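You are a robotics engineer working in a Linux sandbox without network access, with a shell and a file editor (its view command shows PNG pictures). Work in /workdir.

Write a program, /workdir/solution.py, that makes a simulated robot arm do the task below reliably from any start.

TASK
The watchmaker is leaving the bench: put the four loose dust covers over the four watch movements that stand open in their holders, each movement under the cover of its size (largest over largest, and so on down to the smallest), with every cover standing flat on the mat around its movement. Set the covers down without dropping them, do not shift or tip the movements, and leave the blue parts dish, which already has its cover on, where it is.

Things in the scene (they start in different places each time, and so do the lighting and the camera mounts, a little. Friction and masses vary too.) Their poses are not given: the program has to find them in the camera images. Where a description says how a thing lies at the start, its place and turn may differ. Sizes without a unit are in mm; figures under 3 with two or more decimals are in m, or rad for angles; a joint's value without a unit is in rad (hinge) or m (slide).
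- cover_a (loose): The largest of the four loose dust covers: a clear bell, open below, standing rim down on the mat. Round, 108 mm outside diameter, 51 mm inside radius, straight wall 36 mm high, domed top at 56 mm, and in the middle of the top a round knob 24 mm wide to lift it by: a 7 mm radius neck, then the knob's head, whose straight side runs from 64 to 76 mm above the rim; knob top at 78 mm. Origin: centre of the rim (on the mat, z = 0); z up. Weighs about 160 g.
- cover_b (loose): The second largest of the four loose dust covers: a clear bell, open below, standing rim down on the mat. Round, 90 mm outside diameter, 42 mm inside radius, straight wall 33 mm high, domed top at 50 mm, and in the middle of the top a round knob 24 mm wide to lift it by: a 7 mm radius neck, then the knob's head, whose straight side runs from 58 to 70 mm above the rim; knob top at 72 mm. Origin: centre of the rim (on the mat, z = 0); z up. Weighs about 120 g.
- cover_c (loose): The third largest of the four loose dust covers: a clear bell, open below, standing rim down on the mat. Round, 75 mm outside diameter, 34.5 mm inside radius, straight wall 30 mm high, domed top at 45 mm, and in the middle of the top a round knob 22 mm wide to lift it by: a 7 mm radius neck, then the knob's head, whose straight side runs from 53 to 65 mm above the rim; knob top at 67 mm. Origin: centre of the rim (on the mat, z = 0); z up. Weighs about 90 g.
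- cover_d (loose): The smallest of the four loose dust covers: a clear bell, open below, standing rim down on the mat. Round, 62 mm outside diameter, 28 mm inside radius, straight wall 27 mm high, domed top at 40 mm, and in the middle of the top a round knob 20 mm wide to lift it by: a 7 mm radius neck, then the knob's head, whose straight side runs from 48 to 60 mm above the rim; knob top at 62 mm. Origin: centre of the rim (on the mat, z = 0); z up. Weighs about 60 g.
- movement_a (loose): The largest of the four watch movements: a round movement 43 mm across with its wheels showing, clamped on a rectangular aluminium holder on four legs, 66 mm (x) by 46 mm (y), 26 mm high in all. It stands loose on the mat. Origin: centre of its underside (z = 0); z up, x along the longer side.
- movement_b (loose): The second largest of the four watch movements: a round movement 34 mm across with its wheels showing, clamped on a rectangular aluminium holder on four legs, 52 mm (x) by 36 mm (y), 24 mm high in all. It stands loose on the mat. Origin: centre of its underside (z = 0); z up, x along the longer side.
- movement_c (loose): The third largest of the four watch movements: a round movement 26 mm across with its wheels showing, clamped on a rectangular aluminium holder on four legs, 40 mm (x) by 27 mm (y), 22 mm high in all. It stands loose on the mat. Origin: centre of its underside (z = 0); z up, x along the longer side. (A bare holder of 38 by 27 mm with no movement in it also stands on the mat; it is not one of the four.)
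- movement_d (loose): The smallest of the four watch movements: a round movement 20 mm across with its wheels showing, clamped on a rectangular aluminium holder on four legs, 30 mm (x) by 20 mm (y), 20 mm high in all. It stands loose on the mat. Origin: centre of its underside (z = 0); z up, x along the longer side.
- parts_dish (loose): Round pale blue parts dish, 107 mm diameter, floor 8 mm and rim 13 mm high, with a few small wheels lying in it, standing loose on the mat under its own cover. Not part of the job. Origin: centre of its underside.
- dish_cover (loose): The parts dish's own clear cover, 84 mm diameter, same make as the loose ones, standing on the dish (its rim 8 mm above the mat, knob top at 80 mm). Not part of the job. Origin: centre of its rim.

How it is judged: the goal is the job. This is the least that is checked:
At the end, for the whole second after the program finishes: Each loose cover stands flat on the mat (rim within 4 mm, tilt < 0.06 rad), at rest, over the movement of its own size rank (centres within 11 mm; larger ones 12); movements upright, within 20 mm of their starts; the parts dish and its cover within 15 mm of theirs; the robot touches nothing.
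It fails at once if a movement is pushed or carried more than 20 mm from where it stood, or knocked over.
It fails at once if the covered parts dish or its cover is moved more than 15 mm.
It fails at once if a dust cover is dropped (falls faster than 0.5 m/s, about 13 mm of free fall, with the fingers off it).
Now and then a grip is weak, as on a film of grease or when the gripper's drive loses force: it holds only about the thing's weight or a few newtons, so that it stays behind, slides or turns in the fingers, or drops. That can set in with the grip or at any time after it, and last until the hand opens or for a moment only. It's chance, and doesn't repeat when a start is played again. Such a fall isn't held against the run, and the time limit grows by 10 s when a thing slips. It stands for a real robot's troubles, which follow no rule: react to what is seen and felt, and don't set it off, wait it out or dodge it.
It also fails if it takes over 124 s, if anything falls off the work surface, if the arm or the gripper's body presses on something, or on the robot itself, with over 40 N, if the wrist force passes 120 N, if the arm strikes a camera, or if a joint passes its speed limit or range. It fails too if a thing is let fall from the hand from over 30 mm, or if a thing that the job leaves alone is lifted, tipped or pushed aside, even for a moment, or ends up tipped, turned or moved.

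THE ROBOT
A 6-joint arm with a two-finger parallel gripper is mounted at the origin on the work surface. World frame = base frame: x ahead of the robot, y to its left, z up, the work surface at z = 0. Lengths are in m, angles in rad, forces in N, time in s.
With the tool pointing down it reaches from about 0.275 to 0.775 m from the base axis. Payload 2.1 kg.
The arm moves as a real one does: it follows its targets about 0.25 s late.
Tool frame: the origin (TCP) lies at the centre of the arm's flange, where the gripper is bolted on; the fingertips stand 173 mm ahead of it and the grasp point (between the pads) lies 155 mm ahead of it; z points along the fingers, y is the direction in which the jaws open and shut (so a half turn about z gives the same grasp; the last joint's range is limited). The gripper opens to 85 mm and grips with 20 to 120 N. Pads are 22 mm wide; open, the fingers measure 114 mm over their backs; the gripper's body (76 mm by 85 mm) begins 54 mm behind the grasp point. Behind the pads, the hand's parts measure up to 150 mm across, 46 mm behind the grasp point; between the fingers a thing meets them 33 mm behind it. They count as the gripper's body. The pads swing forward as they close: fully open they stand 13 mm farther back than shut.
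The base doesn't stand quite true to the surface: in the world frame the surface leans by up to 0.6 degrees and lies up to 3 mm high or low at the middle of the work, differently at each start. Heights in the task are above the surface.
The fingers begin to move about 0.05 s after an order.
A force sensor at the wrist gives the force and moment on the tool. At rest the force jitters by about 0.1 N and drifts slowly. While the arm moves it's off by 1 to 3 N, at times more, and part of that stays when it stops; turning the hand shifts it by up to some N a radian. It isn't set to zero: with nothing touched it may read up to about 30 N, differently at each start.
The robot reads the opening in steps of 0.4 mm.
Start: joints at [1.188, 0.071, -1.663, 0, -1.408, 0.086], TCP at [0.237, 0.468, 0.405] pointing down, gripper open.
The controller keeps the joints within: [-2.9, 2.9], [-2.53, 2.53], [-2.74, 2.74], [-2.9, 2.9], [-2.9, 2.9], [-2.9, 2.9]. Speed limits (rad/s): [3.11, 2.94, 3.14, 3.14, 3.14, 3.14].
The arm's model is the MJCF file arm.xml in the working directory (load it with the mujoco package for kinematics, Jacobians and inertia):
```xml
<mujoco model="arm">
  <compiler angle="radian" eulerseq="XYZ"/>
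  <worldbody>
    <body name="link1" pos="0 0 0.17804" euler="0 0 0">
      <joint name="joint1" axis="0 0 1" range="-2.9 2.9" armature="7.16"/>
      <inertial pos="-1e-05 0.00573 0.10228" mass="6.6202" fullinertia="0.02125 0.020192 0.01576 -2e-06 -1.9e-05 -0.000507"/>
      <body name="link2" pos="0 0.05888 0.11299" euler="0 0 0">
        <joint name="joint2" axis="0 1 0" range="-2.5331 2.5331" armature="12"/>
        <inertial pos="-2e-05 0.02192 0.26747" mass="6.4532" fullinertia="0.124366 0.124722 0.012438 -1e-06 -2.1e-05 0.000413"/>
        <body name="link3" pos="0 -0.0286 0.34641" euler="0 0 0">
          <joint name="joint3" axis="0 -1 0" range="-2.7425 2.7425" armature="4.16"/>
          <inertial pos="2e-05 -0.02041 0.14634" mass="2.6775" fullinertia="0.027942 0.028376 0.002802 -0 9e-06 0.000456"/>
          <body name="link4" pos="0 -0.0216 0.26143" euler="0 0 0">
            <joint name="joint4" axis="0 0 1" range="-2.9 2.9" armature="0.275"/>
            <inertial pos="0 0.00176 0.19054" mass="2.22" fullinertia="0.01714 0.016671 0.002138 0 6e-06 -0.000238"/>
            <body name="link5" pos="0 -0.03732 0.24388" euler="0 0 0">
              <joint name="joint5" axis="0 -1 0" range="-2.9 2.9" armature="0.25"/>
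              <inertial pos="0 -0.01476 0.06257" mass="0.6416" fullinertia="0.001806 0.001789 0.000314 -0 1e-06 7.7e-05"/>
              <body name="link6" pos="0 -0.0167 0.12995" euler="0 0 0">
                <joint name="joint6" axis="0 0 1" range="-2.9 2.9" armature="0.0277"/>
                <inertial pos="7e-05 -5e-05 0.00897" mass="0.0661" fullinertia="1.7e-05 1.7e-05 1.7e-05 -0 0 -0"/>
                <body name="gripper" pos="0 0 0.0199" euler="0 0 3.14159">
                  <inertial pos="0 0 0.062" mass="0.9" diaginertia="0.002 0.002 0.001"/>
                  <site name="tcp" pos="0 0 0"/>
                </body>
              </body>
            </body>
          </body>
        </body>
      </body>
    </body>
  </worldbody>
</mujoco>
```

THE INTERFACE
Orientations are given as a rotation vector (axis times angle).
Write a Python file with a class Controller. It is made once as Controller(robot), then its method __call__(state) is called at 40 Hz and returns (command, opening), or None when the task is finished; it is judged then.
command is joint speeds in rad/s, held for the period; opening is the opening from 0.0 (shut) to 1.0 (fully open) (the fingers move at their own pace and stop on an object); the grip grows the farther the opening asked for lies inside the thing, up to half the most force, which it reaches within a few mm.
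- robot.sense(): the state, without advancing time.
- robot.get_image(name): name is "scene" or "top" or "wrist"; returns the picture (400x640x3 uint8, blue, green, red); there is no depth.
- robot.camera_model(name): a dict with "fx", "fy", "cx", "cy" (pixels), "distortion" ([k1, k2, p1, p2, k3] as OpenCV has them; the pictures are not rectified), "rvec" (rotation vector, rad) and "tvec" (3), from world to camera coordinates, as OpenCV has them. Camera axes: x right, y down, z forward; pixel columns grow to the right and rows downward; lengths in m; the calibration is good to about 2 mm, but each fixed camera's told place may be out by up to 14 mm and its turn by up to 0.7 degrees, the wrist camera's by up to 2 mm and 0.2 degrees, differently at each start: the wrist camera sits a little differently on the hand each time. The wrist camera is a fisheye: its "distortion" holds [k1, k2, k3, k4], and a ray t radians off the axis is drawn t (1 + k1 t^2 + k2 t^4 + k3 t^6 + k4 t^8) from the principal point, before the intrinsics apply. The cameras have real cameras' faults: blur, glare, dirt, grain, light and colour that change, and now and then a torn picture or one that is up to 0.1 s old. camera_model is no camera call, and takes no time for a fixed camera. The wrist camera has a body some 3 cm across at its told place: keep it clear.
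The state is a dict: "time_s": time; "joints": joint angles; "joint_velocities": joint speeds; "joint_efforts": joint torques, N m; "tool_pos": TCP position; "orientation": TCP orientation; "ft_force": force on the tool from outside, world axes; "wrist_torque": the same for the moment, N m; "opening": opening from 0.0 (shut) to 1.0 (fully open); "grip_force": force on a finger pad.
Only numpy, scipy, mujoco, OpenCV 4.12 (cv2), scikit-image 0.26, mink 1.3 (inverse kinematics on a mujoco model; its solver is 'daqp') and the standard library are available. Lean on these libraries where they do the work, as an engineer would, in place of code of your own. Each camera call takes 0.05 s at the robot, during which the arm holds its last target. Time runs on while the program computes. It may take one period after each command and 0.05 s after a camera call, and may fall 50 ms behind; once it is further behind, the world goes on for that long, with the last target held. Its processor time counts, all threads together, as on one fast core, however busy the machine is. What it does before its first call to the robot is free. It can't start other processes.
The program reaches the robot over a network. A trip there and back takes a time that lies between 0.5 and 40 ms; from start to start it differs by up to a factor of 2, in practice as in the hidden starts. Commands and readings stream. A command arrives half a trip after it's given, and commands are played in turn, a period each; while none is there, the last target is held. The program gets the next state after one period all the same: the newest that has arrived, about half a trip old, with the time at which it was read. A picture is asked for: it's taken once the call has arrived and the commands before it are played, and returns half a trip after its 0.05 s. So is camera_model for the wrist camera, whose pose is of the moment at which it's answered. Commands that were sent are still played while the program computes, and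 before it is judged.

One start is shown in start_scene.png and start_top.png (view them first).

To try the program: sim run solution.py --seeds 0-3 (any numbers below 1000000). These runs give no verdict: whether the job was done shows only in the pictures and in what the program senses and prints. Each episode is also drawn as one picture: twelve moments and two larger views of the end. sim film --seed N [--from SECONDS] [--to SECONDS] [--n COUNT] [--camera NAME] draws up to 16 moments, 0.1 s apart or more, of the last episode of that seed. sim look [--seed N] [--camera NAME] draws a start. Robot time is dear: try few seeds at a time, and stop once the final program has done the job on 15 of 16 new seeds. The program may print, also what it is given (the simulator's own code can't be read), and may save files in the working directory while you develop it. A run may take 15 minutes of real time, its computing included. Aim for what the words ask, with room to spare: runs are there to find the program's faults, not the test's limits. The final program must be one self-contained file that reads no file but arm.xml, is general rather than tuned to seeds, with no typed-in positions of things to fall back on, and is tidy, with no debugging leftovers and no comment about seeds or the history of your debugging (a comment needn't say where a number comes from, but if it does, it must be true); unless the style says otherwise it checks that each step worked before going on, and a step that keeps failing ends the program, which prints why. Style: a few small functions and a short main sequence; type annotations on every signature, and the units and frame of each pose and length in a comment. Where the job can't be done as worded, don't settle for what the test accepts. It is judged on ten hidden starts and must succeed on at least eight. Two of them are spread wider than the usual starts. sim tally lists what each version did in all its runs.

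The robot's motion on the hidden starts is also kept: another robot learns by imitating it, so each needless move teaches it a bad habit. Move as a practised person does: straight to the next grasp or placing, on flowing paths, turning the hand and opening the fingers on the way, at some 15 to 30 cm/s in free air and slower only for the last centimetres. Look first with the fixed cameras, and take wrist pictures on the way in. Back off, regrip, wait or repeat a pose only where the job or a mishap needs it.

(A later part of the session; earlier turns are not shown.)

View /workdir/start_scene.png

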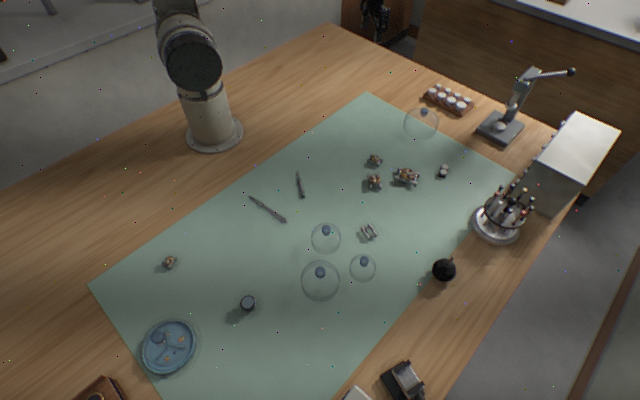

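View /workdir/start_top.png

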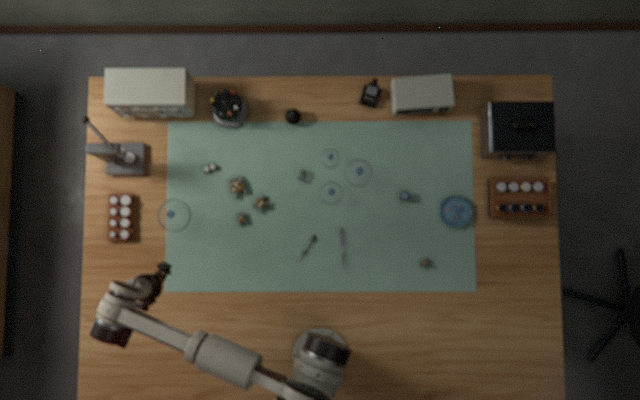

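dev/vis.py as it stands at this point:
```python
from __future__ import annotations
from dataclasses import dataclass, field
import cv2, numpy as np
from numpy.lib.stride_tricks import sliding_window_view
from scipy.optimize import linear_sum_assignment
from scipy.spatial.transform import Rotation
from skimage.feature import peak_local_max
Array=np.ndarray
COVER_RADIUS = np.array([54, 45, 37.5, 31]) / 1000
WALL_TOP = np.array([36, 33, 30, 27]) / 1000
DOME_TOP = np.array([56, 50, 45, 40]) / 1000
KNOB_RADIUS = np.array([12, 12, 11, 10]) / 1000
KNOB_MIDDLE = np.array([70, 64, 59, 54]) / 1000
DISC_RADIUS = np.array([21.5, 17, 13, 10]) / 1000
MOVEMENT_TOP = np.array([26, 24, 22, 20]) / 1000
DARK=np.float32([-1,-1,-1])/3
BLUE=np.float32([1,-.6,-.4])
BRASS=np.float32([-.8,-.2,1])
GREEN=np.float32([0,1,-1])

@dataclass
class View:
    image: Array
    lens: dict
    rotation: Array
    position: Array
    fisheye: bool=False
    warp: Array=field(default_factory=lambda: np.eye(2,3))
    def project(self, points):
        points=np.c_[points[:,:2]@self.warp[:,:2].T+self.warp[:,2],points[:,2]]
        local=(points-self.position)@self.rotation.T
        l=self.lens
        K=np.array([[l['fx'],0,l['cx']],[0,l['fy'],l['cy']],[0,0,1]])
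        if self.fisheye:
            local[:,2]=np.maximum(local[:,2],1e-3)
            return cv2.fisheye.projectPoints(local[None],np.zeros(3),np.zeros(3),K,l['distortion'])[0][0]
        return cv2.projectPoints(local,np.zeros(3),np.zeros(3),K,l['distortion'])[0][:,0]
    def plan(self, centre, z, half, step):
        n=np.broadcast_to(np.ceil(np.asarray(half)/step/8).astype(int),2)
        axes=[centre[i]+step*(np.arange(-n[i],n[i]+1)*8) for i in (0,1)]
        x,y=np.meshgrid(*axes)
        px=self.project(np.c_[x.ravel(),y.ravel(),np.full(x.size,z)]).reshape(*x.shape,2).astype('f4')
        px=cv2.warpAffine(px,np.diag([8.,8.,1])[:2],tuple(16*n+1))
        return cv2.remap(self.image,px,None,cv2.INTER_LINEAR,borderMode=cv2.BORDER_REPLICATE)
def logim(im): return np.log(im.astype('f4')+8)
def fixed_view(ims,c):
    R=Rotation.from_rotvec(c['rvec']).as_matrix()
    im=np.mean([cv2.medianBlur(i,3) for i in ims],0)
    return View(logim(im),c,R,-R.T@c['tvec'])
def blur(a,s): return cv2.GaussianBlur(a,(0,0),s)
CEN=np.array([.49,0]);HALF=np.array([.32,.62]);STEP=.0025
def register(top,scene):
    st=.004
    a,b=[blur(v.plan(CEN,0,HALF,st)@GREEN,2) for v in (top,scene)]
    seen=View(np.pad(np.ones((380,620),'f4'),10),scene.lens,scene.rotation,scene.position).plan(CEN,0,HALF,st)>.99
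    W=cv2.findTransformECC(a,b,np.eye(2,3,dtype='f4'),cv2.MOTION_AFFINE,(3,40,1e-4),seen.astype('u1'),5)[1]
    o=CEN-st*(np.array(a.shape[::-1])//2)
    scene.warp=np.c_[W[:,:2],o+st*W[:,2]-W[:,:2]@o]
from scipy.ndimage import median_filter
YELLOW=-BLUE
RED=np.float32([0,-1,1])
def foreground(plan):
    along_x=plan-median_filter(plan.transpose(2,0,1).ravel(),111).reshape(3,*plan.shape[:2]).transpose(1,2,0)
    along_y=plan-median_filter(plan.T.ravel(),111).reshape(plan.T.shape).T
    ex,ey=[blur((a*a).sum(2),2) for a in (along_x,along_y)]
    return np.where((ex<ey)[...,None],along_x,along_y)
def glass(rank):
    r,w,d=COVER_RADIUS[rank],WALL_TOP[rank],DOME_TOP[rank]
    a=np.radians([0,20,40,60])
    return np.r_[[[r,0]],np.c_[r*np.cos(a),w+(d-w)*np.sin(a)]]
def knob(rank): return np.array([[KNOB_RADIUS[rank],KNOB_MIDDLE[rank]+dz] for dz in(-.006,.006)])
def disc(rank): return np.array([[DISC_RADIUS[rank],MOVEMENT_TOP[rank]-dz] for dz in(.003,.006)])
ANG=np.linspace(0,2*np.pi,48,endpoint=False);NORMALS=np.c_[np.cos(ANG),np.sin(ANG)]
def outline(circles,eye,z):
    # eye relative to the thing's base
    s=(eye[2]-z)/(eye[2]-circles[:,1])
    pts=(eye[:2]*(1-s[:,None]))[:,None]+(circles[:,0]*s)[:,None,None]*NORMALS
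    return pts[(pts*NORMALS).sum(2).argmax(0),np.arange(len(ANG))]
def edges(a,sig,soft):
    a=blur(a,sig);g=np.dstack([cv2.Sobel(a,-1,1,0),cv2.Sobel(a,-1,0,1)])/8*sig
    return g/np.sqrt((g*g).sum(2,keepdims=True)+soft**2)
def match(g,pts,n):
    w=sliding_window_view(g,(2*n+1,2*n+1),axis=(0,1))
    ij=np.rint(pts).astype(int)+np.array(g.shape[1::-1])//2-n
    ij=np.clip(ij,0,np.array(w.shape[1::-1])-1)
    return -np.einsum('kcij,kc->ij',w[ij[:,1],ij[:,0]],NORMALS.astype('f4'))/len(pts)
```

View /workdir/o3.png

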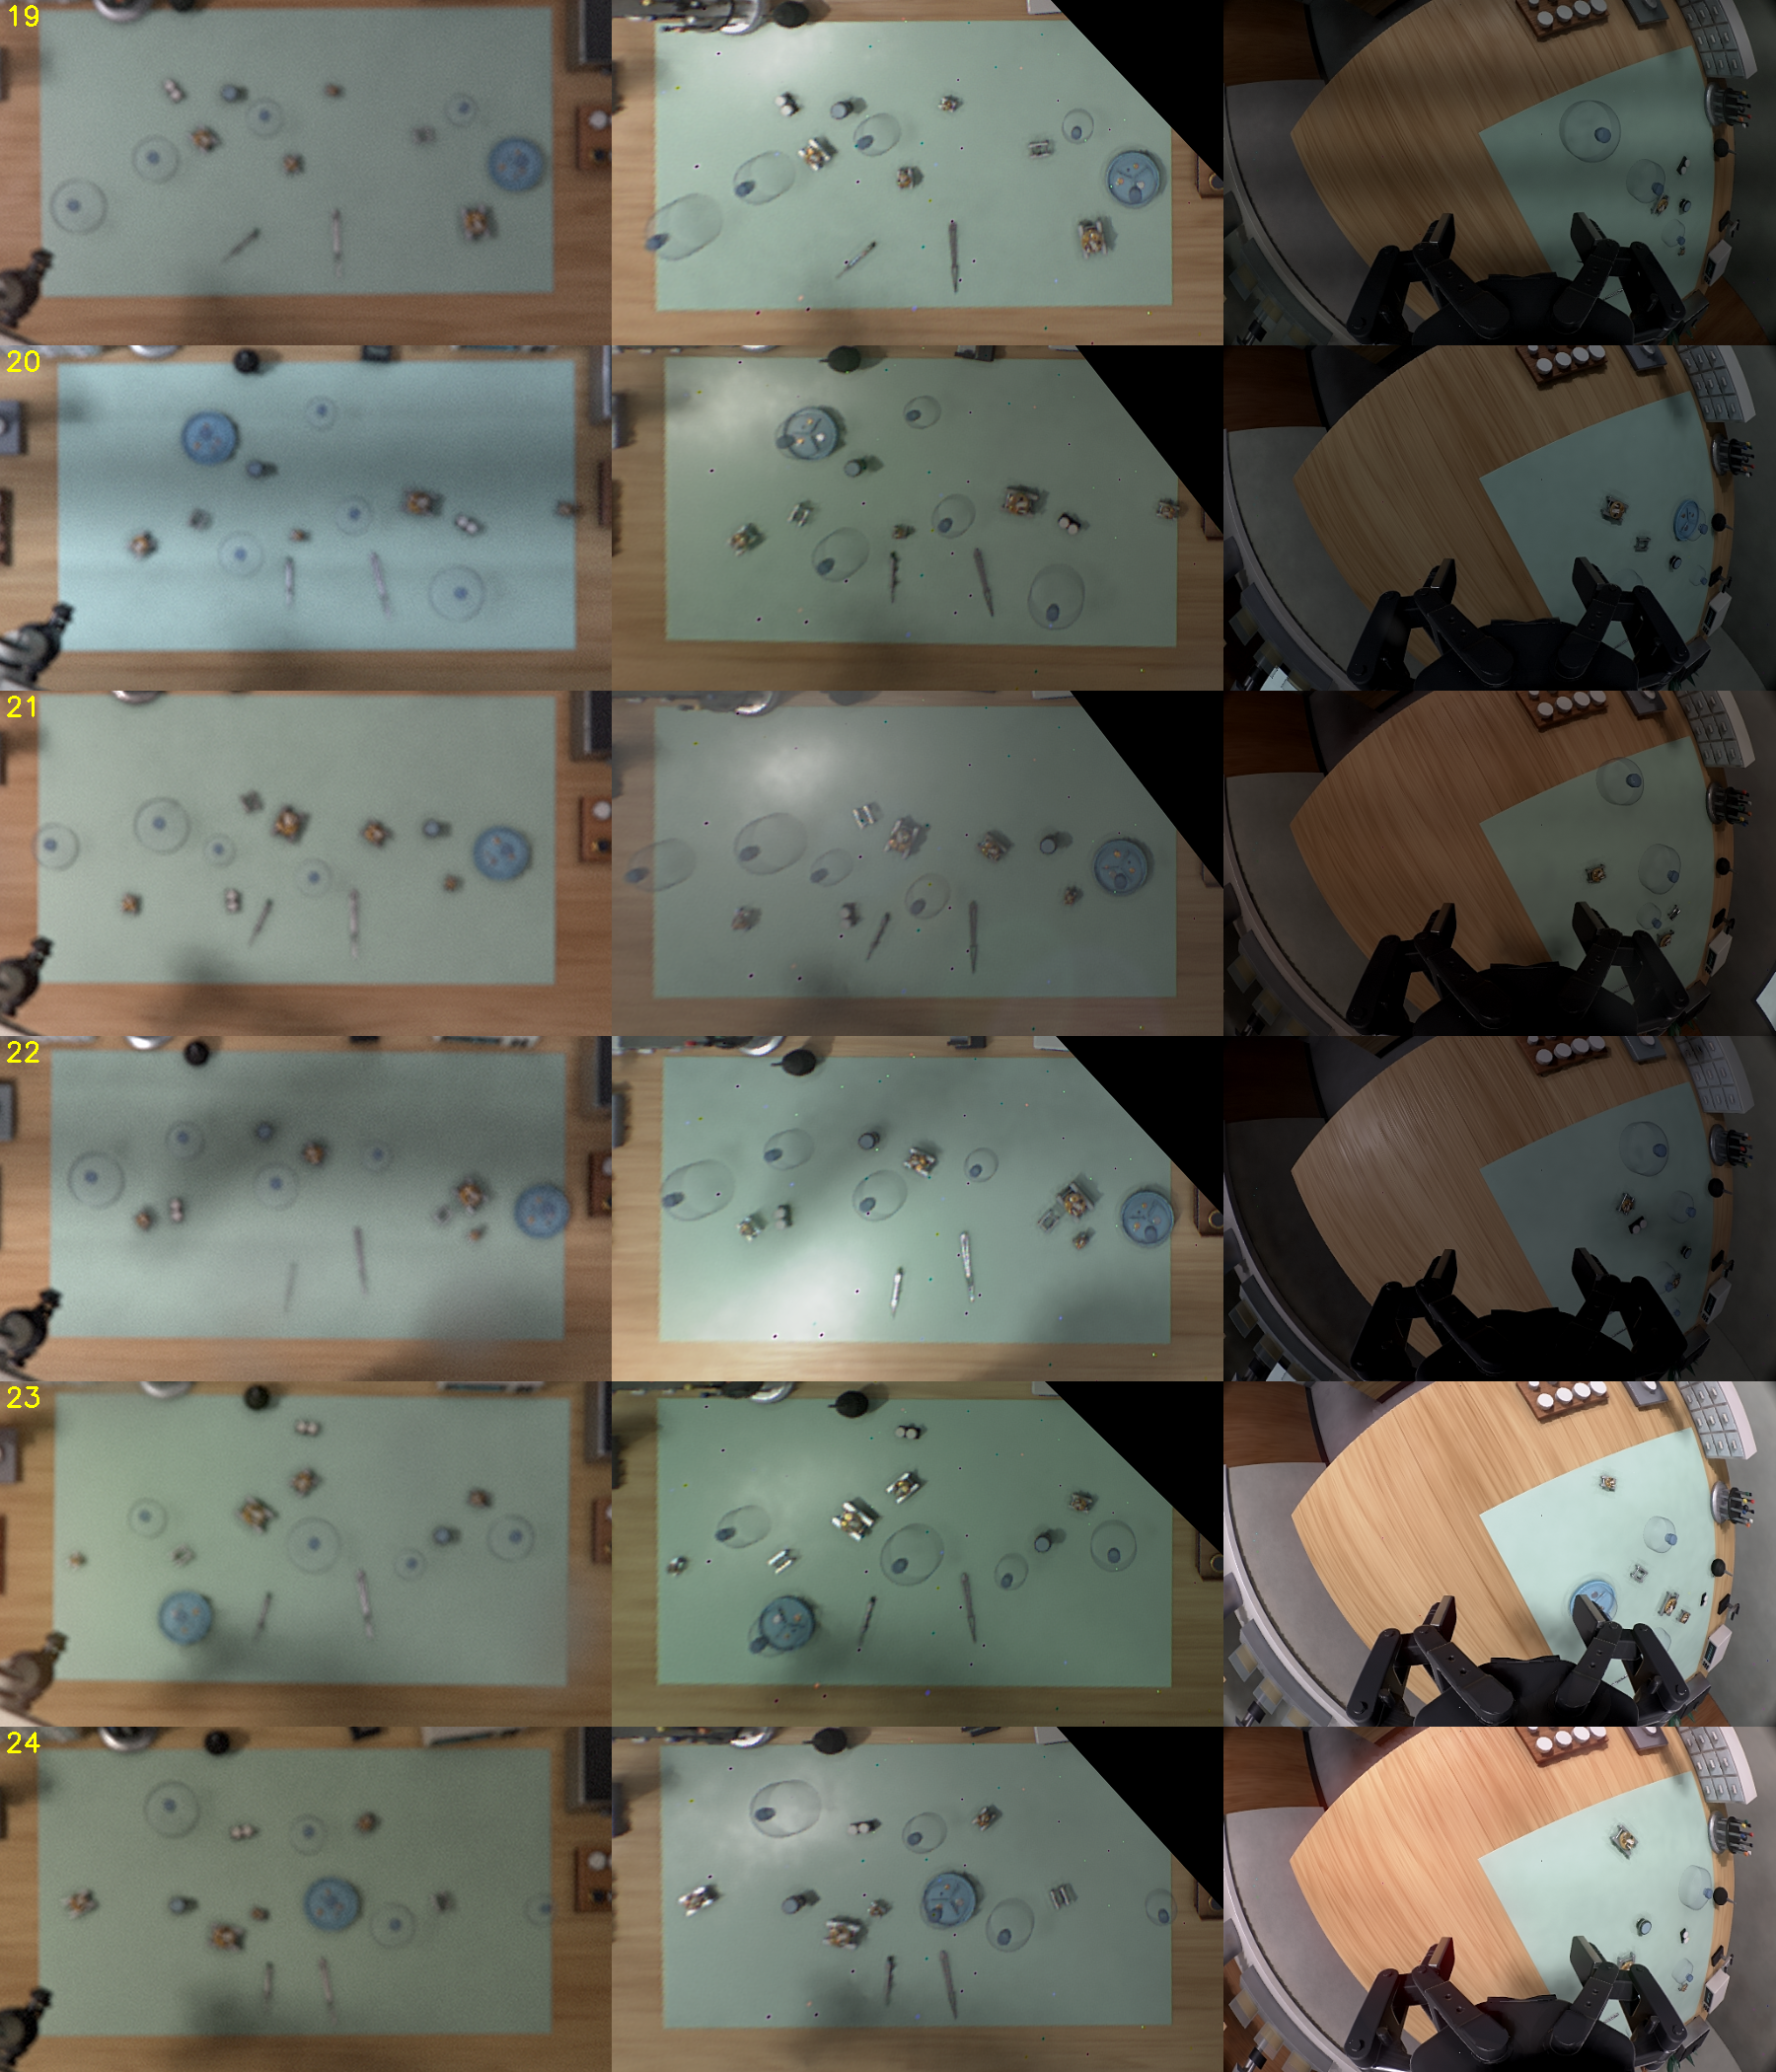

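```bash
cd /workdir; cat > solution.py <<'E'
"""Put each of four dust covers over the watch movement of its size.

The fixed cameras find and rank the things; wrist pictures taken on the way refine them.
Units are m, rad, s and N. Points are in the world frame unless a comment says otherwise.
A thing's position is the centre of its underside. Rank 0 is the largest size, 3 the smallest.
"""
from collections import deque
from dataclasses import dataclass, field
from itertools import permutations
from typing import Any, Callable, Iterator

import cv2
import mujoco
import numpy as np
from numpy.lib.stride_tricks import sliding_window_view
from scipy.linalg import block_diag
from scipy.ndimage import median_filter
from scipy.optimize import linear_sum_assignment
from scipy.spatial.distance import cdist
from scipy.spatial.transform import Rotation
from skimage.feature import peak_local_max

Array = np.ndarray
Command = tuple[Array, float]  # joint speeds (rad/s), opening (0..1)
Steps = Iterator[Command]

# Sizes by rank, m; heights are above the thing's underside.
COVER_RADIUS = np.array([54, 45, 37.5, 31]) / 1000
WALL_TOP = np.array([36, 33, 30, 27]) / 1000
DOME_TOP = np.array([56, 50, 45, 40]) / 1000
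KNOB_RADIUS = np.array([12, 12, 11, 10]) / 1000
KNOB_TOP = np.array([78, 72, 67, 62]) / 1000
DISC_RADIUS = np.array([21.5, 17, 13, 10]) / 1000
MOVEMENT_TOP = np.array([26, 24, 22, 20]) / 1000
DISH_RADIUS, DISH_RIM, DISH_TOP = 0.0535, 0.013, 0.080
PLAY = 0.0104  # m, between a centred cover's wall and the corners of its holder

# Colour channels, as weights on the logarithms of blue, green and red.
DARK = np.float32([-1, -1, -1]) / 3
BLUE = np.float32([1, -0.6, -0.4])
YELLOW = -BLUE
RED = np.float32([0, -1, 1])
BRASS_AMOUNT = np.array([0.24, 0.15, 0.088, 0.045])  # mean YELLOW + RED around a movement, by rank

# The area in front of the robot that the fixed cameras search: centre and half size, m.
AREA_CENTRE, AREA_HALF = np.array([0.49, 0.0]), np.array([0.32, 0.62])
AREA_STEP = 0.0025  # m per pixel of its plan
REACH = (0.27, 0.80)  # m from the base axis

PERIOD = 0.025  # s
FINGERTIP = 0.173  # m along the tool's z
FULL_OPENING, READY_OPENING = 0.085, 0.050  # m between the pads
SPEED = 0.28  # m/s in free air
RAMP = 0.55  # s to reach that speed
BLEND = 0.30  # s by which successive strokes overlap
TRAVEL_HEIGHT = 0.105  # m, empty fingertips above the mat
CARRY_HEIGHT = 0.055  # m, rim above the mat where nothing tall is in the way
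CONTACT_FORCE = 5.0  # N
ATTEMPTS = 4  # per cover


class Mishap(Exception):
    """A step did not work; it may be tried again."""


# ---------------------------------------------------------------- pictures

@dataclass
class View:
    """A picture and the camera that took it."""
    image: Array  # logarithm of blue, green and red
    lens: dict[str, Any]
    rotation: Array  # world to camera
    eye: Array  # the camera's position
    fisheye: bool = False
    warp: Array = field(default_factory=lambda: np.eye(2, 3))  # affine correction of world x, y

    def project(self, points: Array) -> Array:
        """Pixels (n, 2) at which points (n, 3) are drawn."""
        points = np.c_[points[:, :2] @ self.warp[:, :2].T + self.warp[:, 2], points[:, 2]]
        local = (points - self.eye) @ self.rotation.T  # camera frame
        local[:, 2] = np.maximum(local[:, 2], 1e-3)
        lens, zero = self.lens, np.zeros(3)
        matrix = np.array([[lens["fx"], 0, lens["cx"]], [0, lens["fy"], lens["cy"]], [0, 0, 1]])
        project = cv2.fisheye.projectPoints if self.fisheye else cv2.projectPoints
        return project(local[None], zero, zero, matrix, lens["distortion"])[0].reshape(-1, 2)

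    def plan(self, centre: Array, z: float, half: Array | float, step: float) -> Array:
        """The picture redrawn on the level plane at z: x along rows, y down columns, `step` m a pixel."""
        count = np.broadcast_to(np.ceil(np.divide(half, 8 * step) - 1e-6).astype(int), 2)
        x, y = np.meshgrid(*[centre[i] + 8 * step * np.arange(-count[i], count[i] + 1) for i in (0, 1)])
        coarse = self.project(np.c_[x.ravel(), y.ravel(), np.full(x.size, z)]).reshape(*x.shape, 2)
        pixels = cv2.warpAffine(coarse.astype("f4"), 8 * np.eye(2, 3), tuple(16 * count + 1))
        return cv2.remap(self.image, pixels, None, cv2.INTER_LINEAR, borderMode=cv2.BORDER_REPLICATE)


def log_colours(picture: Array) -> Array:
    """In logarithms, contrasts do not depend on the strength or colour of the light."""
    return np.log(picture.astype("f4") + 8)


def blur(plan: Array, sigma: float) -> Array:
    return cv2.GaussianBlur(plan, (0, 0), sigma)


def camera_pose(model: dict[str, Any]) -> tuple[Array, Array]:
    """World-to-camera rotation and camera position."""
    rotation = Rotation.from_rotvec(model["rvec"]).as_matrix()
    return rotation, -rotation.T @ model["tvec"]


# Round things are described as stacks of circles: rows of (radius, height above the underside), m.

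def glass_shape(rank: int) -> Array:
    angle = np.radians([0, 20, 40, 60])
    heights = WALL_TOP[rank] + (DOME_TOP[rank] - WALL_TOP[rank]) * np.sin(angle)
    return np.r_[[[COVER_RADIUS[rank], 0]], np.c_[COVER_RADIUS[rank] * np.cos(angle), heights]]


def knob_shape(rank: int) -> Array:
    return np.c_[np.full(2, KNOB_RADIUS[rank]), KNOB_TOP[rank] - np.array([0.002, 0.014])]


def disc_shape(rank: int) -> Array:
    return np.c_[np.full(2, DISC_RADIUS[rank]), MOVEMENT_TOP[rank] - np.array([0.003, 0.006])]


DISH_SHAPE = np.array([[DISH_RADIUS, DISH_RIM], [DISH_RADIUS - 0.002, 0.002]])
ANGLES = np.linspace(0, 2 * np.pi, 48, endpoint=False)
NORMALS = np.c_[np.cos(ANGLES), np.sin(ANGLES)].astype("f4")


def outline(shape: Array, eye: Array, z: float) -> Array:
    """A shape's silhouette on the plane at z, one point per normal; all relative to its underside."""
    scale = ((eye[2] - z) / (eye[2] - shape[:, 1]))[:, None, None]
    points = eye[:2] * (1 - scale) + shape[:, 0, None, None] * scale * NORMALS
    return points[(points * NORMALS).sum(2).argmax(0), np.arange(len(NORMALS))]


def match_outlines(view: View, position: Array, shapes: list[Array], channel: Array, contrast: float,
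                   search: float, step: float) -> tuple[Array, Array]:
    """For each shape, the best score (-1..1) within `search` of `position`, and its x, y offset."""
    z = float(np.mean([shape[:, 1].mean() for shape in shapes]))
    outlines = [outline(shape, view.eye - position, z) for shape in shapes]
    span = int(np.ceil(search / step))
    half = np.abs(outlines).max() + (span + 2) * step
    plan = blur(view.plan(position, position[2] + z, half, step) @ channel, 1.3)
    slope = np.dstack([cv2.Sobel(plan, -1, 1, 0), cv2.Sobel(plan, -1, 0, 1)]) / 8
    slope /= np.sqrt((slope ** 2).sum(2, keepdims=True) + contrast ** 2)
    windows = sliding_window_view(slope, (2 * span + 1, 2 * span + 1), axis=(0, 1))
    scores, offsets = [], []
    for points in outlines:
        column, row = (np.rint(points / step).astype(int) + len(plan) // 2 - span).T
        score = -np.einsum("kcij,kc->ij", windows[row, column], NORMALS) / len(NORMALS)
        top = np.array(np.unravel_index(score.argmax(), score.shape))
        grid = np.indices(score.shape)
        weight = np.maximum(score - score.max() + 0.1, 0) * (np.abs(grid.T - top).max(2).T <= 3)
        scores.append(score.max())
        offsets.append(((grid * weight).sum((1, 2)) / weight.sum() - span)[::-1] * step)
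    return np.array(scores), np.array(offsets)


def glass_scores(view: View, position: Array, step: float) -> Array:
    """How well each size of cover fits the picture at `position`."""
    shapes = [glass_shape(rank) + [step, 0] for rank in range(4)]
    return match_outlines(view, position, shapes, DARK, 0.003, 4 * step, step)[0]


# ---------------------------------------------------------------- first look, with the fixed cameras

@dataclass(eq=False)
class Thing:
    """The dish, or a candidate for a cover or a movement."""
    kind: str
    anchor: Array  # position before the corrections that Bench keeps
    votes: Array  # evidence for each rank
    rank: int = 0
    sightings: int = 0  # close wrist views since it last moved
    in_view: bool = True  # false while it is held or covered
    clutter: Array | float = 0.0  # weighted sum of plans of what lies around it
    clutter_weight: Array | float = 1e-6


def fixed_views(robot: Any) -> list[View]:
    """The top and scene views, the second aligned with the first by the mat's edges."""
    views = []
    for name in ("top", "scene"):
        model = robot.camera_model(name)
        pictures = np.median([robot.get_image(name) for _ in range(3)], 0).astype("u1")
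        views.append(View(log_colours(cv2.medianBlur(pictures, 3)), model, *camera_pose(model)))
    scene, step = views[1], 0.004
    plans = [blur(view.plan(AREA_CENTRE, 0, AREA_HALF, step) @ RED, 2) for view in views]
    frame = View(np.pad(np.ones((380, 620), "f4"), 10), scene.lens, scene.rotation, scene.eye)
    seen = (frame.plan(AREA_CENTRE, 0, AREA_HALF, step) > 0.99).astype("u1")
    stop = (cv2.TERM_CRITERIA_COUNT | cv2.TERM_CRITERIA_EPS, 40, 1e-4)
    warp = cv2.findTransformECC(*plans, np.eye(2, 3, dtype="f4"), cv2.MOTION_AFFINE, stop, seen, 5)[1]
    corner = AREA_CENTRE - step * (np.array(seen.shape[::-1]) // 2)
    scene.warp = np.c_[warp[:, :2], corner + step * warp[:, 2] - warp[:, :2] @ corner]
    return views


def foreground(plan: Array) -> tuple[Array, Array]:
    """What differs from the bench in a plan of the area, and where the bench is green mat."""
    redness = np.median(plan @ RED, axis=0)
    along_mat = redness < np.median(redness) + 0.08
    strip = np.pad(plan[:, along_mat], ((0, 0), (45, 45), (0, 0)), "reflect").transpose(2, 0, 1)
    bench = median_filter(strip.ravel(), 91).reshape(strip.shape).transpose(1, 2, 0)[:, 45:-45]
    difference, mat = np.zeros_like(plan), np.zeros(plan.shape[:2], "f4")
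    difference[:, along_mat] = plan[:, along_mat] - bench
    mat[:, along_mat] = bench @ RED < np.median(redness) + 0.12
    return difference, mat


def peaks(plan: Array, avoid: list[tuple[Array, float]]) -> list[tuple[tuple[int, int], Array]]:
    """Pixel and position of a plan's peaks within reach and outside the (position, radius) given."""
    found = []
    for pixel in peak_local_max(plan, min_distance=10):
        point = np.r_[AREA_CENTRE + AREA_STEP * (pixel - np.array(plan.shape) // 2)[::-1], 0]
        clear = all(np.linalg.norm(point - other) > radius for other, radius in avoid)
        if clear and REACH[0] < np.linalg.norm(point) < REACH[1]:
            found.append((tuple(pixel), point))
    return found


def find_covers(views: list[View], dish: Array) -> list[Thing]:
    """Blue spots at knob height, scored by the glass outline around them."""
    plans = [foreground(view.plan(AREA_CENTRE, 0.063, AREA_HALF, AREA_STEP))[0] for view in views]
    top, scene = [np.maximum(blur(plan @ BLUE, 2.5), 0) for plan in plans]
    covers = []
    for pixel, point in peaks(top * scene, [(dish, 0.075)])[:8]:
        fit = np.average([glass_scores(view, point, 0.0015) for view in views], 0, [1, 2])
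        blueness = min(np.sqrt(top[pixel] * scene[pixel]) / 0.09, 1)
        covers.append(Thing("cover", point, 10 * (fit + blueness - 1.5)))
    return sorted(covers, key=lambda cover: -cover.votes.max())[:5]


def find_movements(views: list[View], avoid: list[tuple[Array, float]]) -> list[Thing]:
    """Brass spots, ranked by their amount of brass; off the green mat, any dark spot is a candidate."""
    (top, mat), (scene, _) = [foreground(v.plan(AREA_CENTRE, 0.02, AREA_HALF, AREA_STEP)) for v in views]
    window = cv2.getStructuringElement(cv2.MORPH_ELLIPSE, (27, 27)).astype("f4")
    amounts = [cv2.filter2D(plan @ (YELLOW + RED), -1, window / window.sum()) for plan in (top, scene)]
    amount = np.maximum(amounts[0], np.mean(amounts, 0)).clip(0.01)
    yellow = blur((0.65 * top + 0.35 * scene) @ YELLOW, 3)
    spots = np.minimum(*[blur(np.linalg.norm(plan, axis=2), 4) for plan in (top, scene)])
    on_mat = cv2.erode(mat, np.ones((15, 15))) > 0
    movements = []
    for pixel, point in peaks(spots + 2 * yellow.clip(0), avoid)[:16]:
        if on_mat[pixel]:
            misfit = np.log(amount[pixel] / BRASS_AMOUNT) / 0.3
            votes = 8 * min(yellow[pixel] / 0.07, 1) - 4 - misfit ** 2 / 2
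        else:
            votes = np.full(4, 6 * min(spots[pixel] / 0.25, 1) - 6 + 20 * np.clip(yellow[pixel], -0.1, 0.1))
        movements.append(Thing("movement", point, votes))
    return sorted(movements, key=lambda movement: -movement.votes.max())[:7]


def survey(robot: Any) -> list[Thing]:
    """The dish, then the candidates for covers and movements."""
    views = fixed_views(robot)
    blueness = sum(view.plan(AREA_CENTRE, 0.01, AREA_HALF, AREA_STEP) @ BLUE for view in views)
    dish = peaks(blur(blueness, 10), [])[0][1]
    covers = find_covers(views, dish)
    taken = [(dish, 0.07)] + [(cover.anchor, 0.04) for cover in covers if cover.votes.max() > 2]
    return [Thing("dish", dish, np.zeros(4))] + covers + find_movements(views, taken)
E
cat > dev/g.py <<'E'
import sys,pickle,time,glob;sys.path.insert(0,'/workdir')
from solution import *
np.set_printoptions(precision=1,suppress=True,linewidth=160)
cv2.setNumThreads(1)
class R:
    def __init__(s,P): s.P={n:[p for p in P if p['name']==n] for n in('top','scene')};s.i=0
    def camera_model(s,n): return s.P[n][0]['cam']
    def get_image(s,n): s.i+=1;return s.P[n][s.i%3]['im']
if __name__=='__main__':
  rows=[]
  for s in range(1,25):
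    r=R(pickle.load(open(f'/workdir/dev/data/c{s}.pkl','rb'))['pics']);t0=time.time();T=survey(r);t0=time.time()-t0
    im=(np.exp(fixed_views(r)[0].plan(AREA_CENTRE,.03,AREA_HALF,AREA_STEP))-8);im=np.clip(im*160/np.median(im),0,255).astype('u1').transpose(1,0,2)[::-1,::-1].copy()
    px=lambda p:(int(248-p[1]/AREA_STEP),int(128-(p[0]-.49)/AREA_STEP))
    cv2.circle(im,px(T[0].anchor),21,(255,0,0));out=[]
    for k in('cover','movement'):
        L=[t for t in T if t.kind==k];V=np.array([t.votes for t in L]);i,j=linear_sum_assignment(-V);best=V[i,j].sum();m=[]
        for a,b in zip(i,j):
            W=V.copy();W[a,b]=-99;m.append(best-W[linear_sum_assignment(-W)].sum())
            cv2.putText(im,('ABCD' if k=='cover' else 'abcd')[b],px(L[a].anchor+[.02,-.02,0]),0,.5,(0,0,255))
        for t in L: cv2.circle(im,px(t.anchor),1,(0,255,255) if k=='cover' else (255,0,255),-1)
        out+=[V[i,j],np.array(m),np.delete(V,i,0).max(1)]
    print(s,round(t0,2),*out);cv2.putText(im,str(s),(3,20),0,.7,(0,255,255),2);rows.append(im)
  cv2.imwrite('/workdir/m.png',np.vstack([np.hstack(rows[i:i+4]) for i in range(0,24,4)]))
E
rm dev/dev; python dev/g.py
```

View /workdir/m.png

```text
1 0.74 [4.5 4.1 3.8 3.7] [8.7 6.3 6.5 6.7] [-2.2] [4.  4.  3.9 3.9] [1.9 0.5 2.1 0.2] [3.7 0.3 0.2]
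2 0.69 [4.5 4.3 3.  3. ] [4.1 4.3 5.2 3.9] [0.3] [4.  4.  4.  3.7] [0.  0.9 1.5 3.8] [ 4.  -1.9 -3.3]
3 0.64 [4.6 4.  3.7 3.6] [12.5  6.1  8.3 10. ] [-2.] [4.  3.9 3.6 3.6] [1.1 1.7 0.6 0.1] [ 3.5  0.8 -0.8]
4 0.56 [4.7 4.5 4.5 4.3] [6.5 8.7 5.7 5.3] [-1.] [4.  4.  4.  3.1] [2.3 2.2 0.9 0.6] [ 2.6 -3.  -3.2]
5 0.47 [4.7 4.6 4.4 2.8] [2.9 3.3 4.3 1.8] [1.8] [4.  4.  4.  3.9] [2.2 1.9 0.  0.1] [ 3.9  3.8 -0.4]
6 0.46 [3.6 3.6 3.3 1.8] [ 9.  10.   9.4  7.2] [-5.4] [4.  4.  4.  3.6] [2.  0.3 2.  0.7] [ 3.7  0.  -1. ]
7 0.51 [4.7 4.7 4.5 4.4] [13.1 10.6  7.4 10. ] [-2.9] [4.  3.9 3.9 3.9] [3.7 2.2 2.2 3.6] [ 0.3 -1.7 -2.8]
8 0.77 [4.5 4.4 4.4 4.3] [13.2  5.9  8.  10.5] [-1.5] [4.  4.  3.9 3.9] [3.7 2.1 2.1 3.7] [-1.4 -2.5 -2.8]
9 0.75 [4.7 4.4 4.4 4. ] [11.7 10.5 10.  10. ] [-6.] [4.  3.9 3.8 3.7] [3.4 0.8 6.6 0.8] [-2.8 -2.9 -3.2]
10 0.75 [4.7 4.5 4.4 1.6] [4.1 3.3 4.3 0.4] [1.3] [4.  4.  4.  3.5] [2.9 2.5 2.9 2.5] [ 0.4  0.  -2.4]
11 0.44 [4.7 4.1 3.8 3.2] [11.9  9.2  6.8  3.8] [-0.6] [4.  4.  3.9 3.9] [2.3 2.9 3.7 2.3] [ 0.2 -2.2 -3.5]
12 0.44 [4.7 4.6 4.5 4.4] [3.3 4.9 4.  4.5] [1.4] [4.  4.  4.  3.9] [0.2 0.3 2.7 0.1] [3.8 3.7 0.5]
13 0.48 [4.6 4.5 4.4 2.8] [4.7 4.8 3.4 3.6] [1.] [4.  3.9 3.9 3.8] [1.7 0.6 1.7 2.1] [ 3.4 -3.8 -3.9]
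14 0.42 [4.5 4.3 4.1 3.7] [4.5 5.5 3.4 3.1] [0.6] [4.  4.  3.9 3.9] [2.1 3.2 2.1 3.9] [ 0.  -0.6 -2.2]
15 0.41 [4.7 4.6 4.6 4.3] [12.9  8.6 11.7  8.6] [-4.7] [4.  4.  4.  3.8] [1.2 0.  1.9 1.7] [4.  1.5 0.1]
16 0.45 [4.7 4.6 4.6 4.2] [ 9.  13.1  6.3 10.1] [-1.7] [4.  3.7 2.  1.9] [1.4 1.4 1.6 3. ] [-1.1 -1.2 -2.7]
17 0.44 [4.3 4.2 3.7 2. ] [3.  4.3 1.7 0.7] [2.] [ 3.7  3.7  0.2 -1.6] [1.  1.  1.9 0.2] [-1.7 -2.  -3.7]
18 0.41 [4.6 4.5 4.4 4.3] [3.5 4.4 5.  3.6] [1.2] [4.  4.  3.9 3. ] [1.1 0.3 0.2 2.7] [ 3.7  0.3 -2.6]
19 0.42 [4.6 4.4 4.4 3.7] [5.4 4.6 4.1 2.5] [1.2] [4.  4.  4.  3.9] [2.9 3.3 2.9 5.3] [-2.  -2.9 -3.7]
20 0.41 [4.5 4.4 4.2 3.9] [12.   5.8 10.6  7.6] [-1.5] [4. 4. 4. 2.] [2.5 1.3 3.2 1.3] [ 0.2 -3.3 -3.6]
21 0.42 [4.5 4.1 3.5 2.8] [4.9 1.8 4.1 0.6] [2.3] [3.9 3.9 3.8 3.5] [3.3 2.8 2.8 3.8] [-3.3 -4.3 -4.6]
22 0.43 [4.1 4.  3.9 3.7] [10.4  5.5  6.5  7.7] [-1.5] [4.  3.9 3.  2. ] [1.5 0.9 0.9 1.5] [ 0.2  0.1 -0. ]
23 0.43 [4.7 4.5 4.4 4.4] [7.5 2.5 8.  4.3] [2.] [4.  4.  3.2 3.6] [1.3 0.8 0.8 0.5] [3.1 2.8 2. ]
24 0.43 [4.7 4.6 4.5 2.5] [3.5 5.7 3.6 2.7] [1.2] [4.  4.  3.9 3.9] [2.1 2.1 1.2 2.6] [2.7 0.3 0.1]
```

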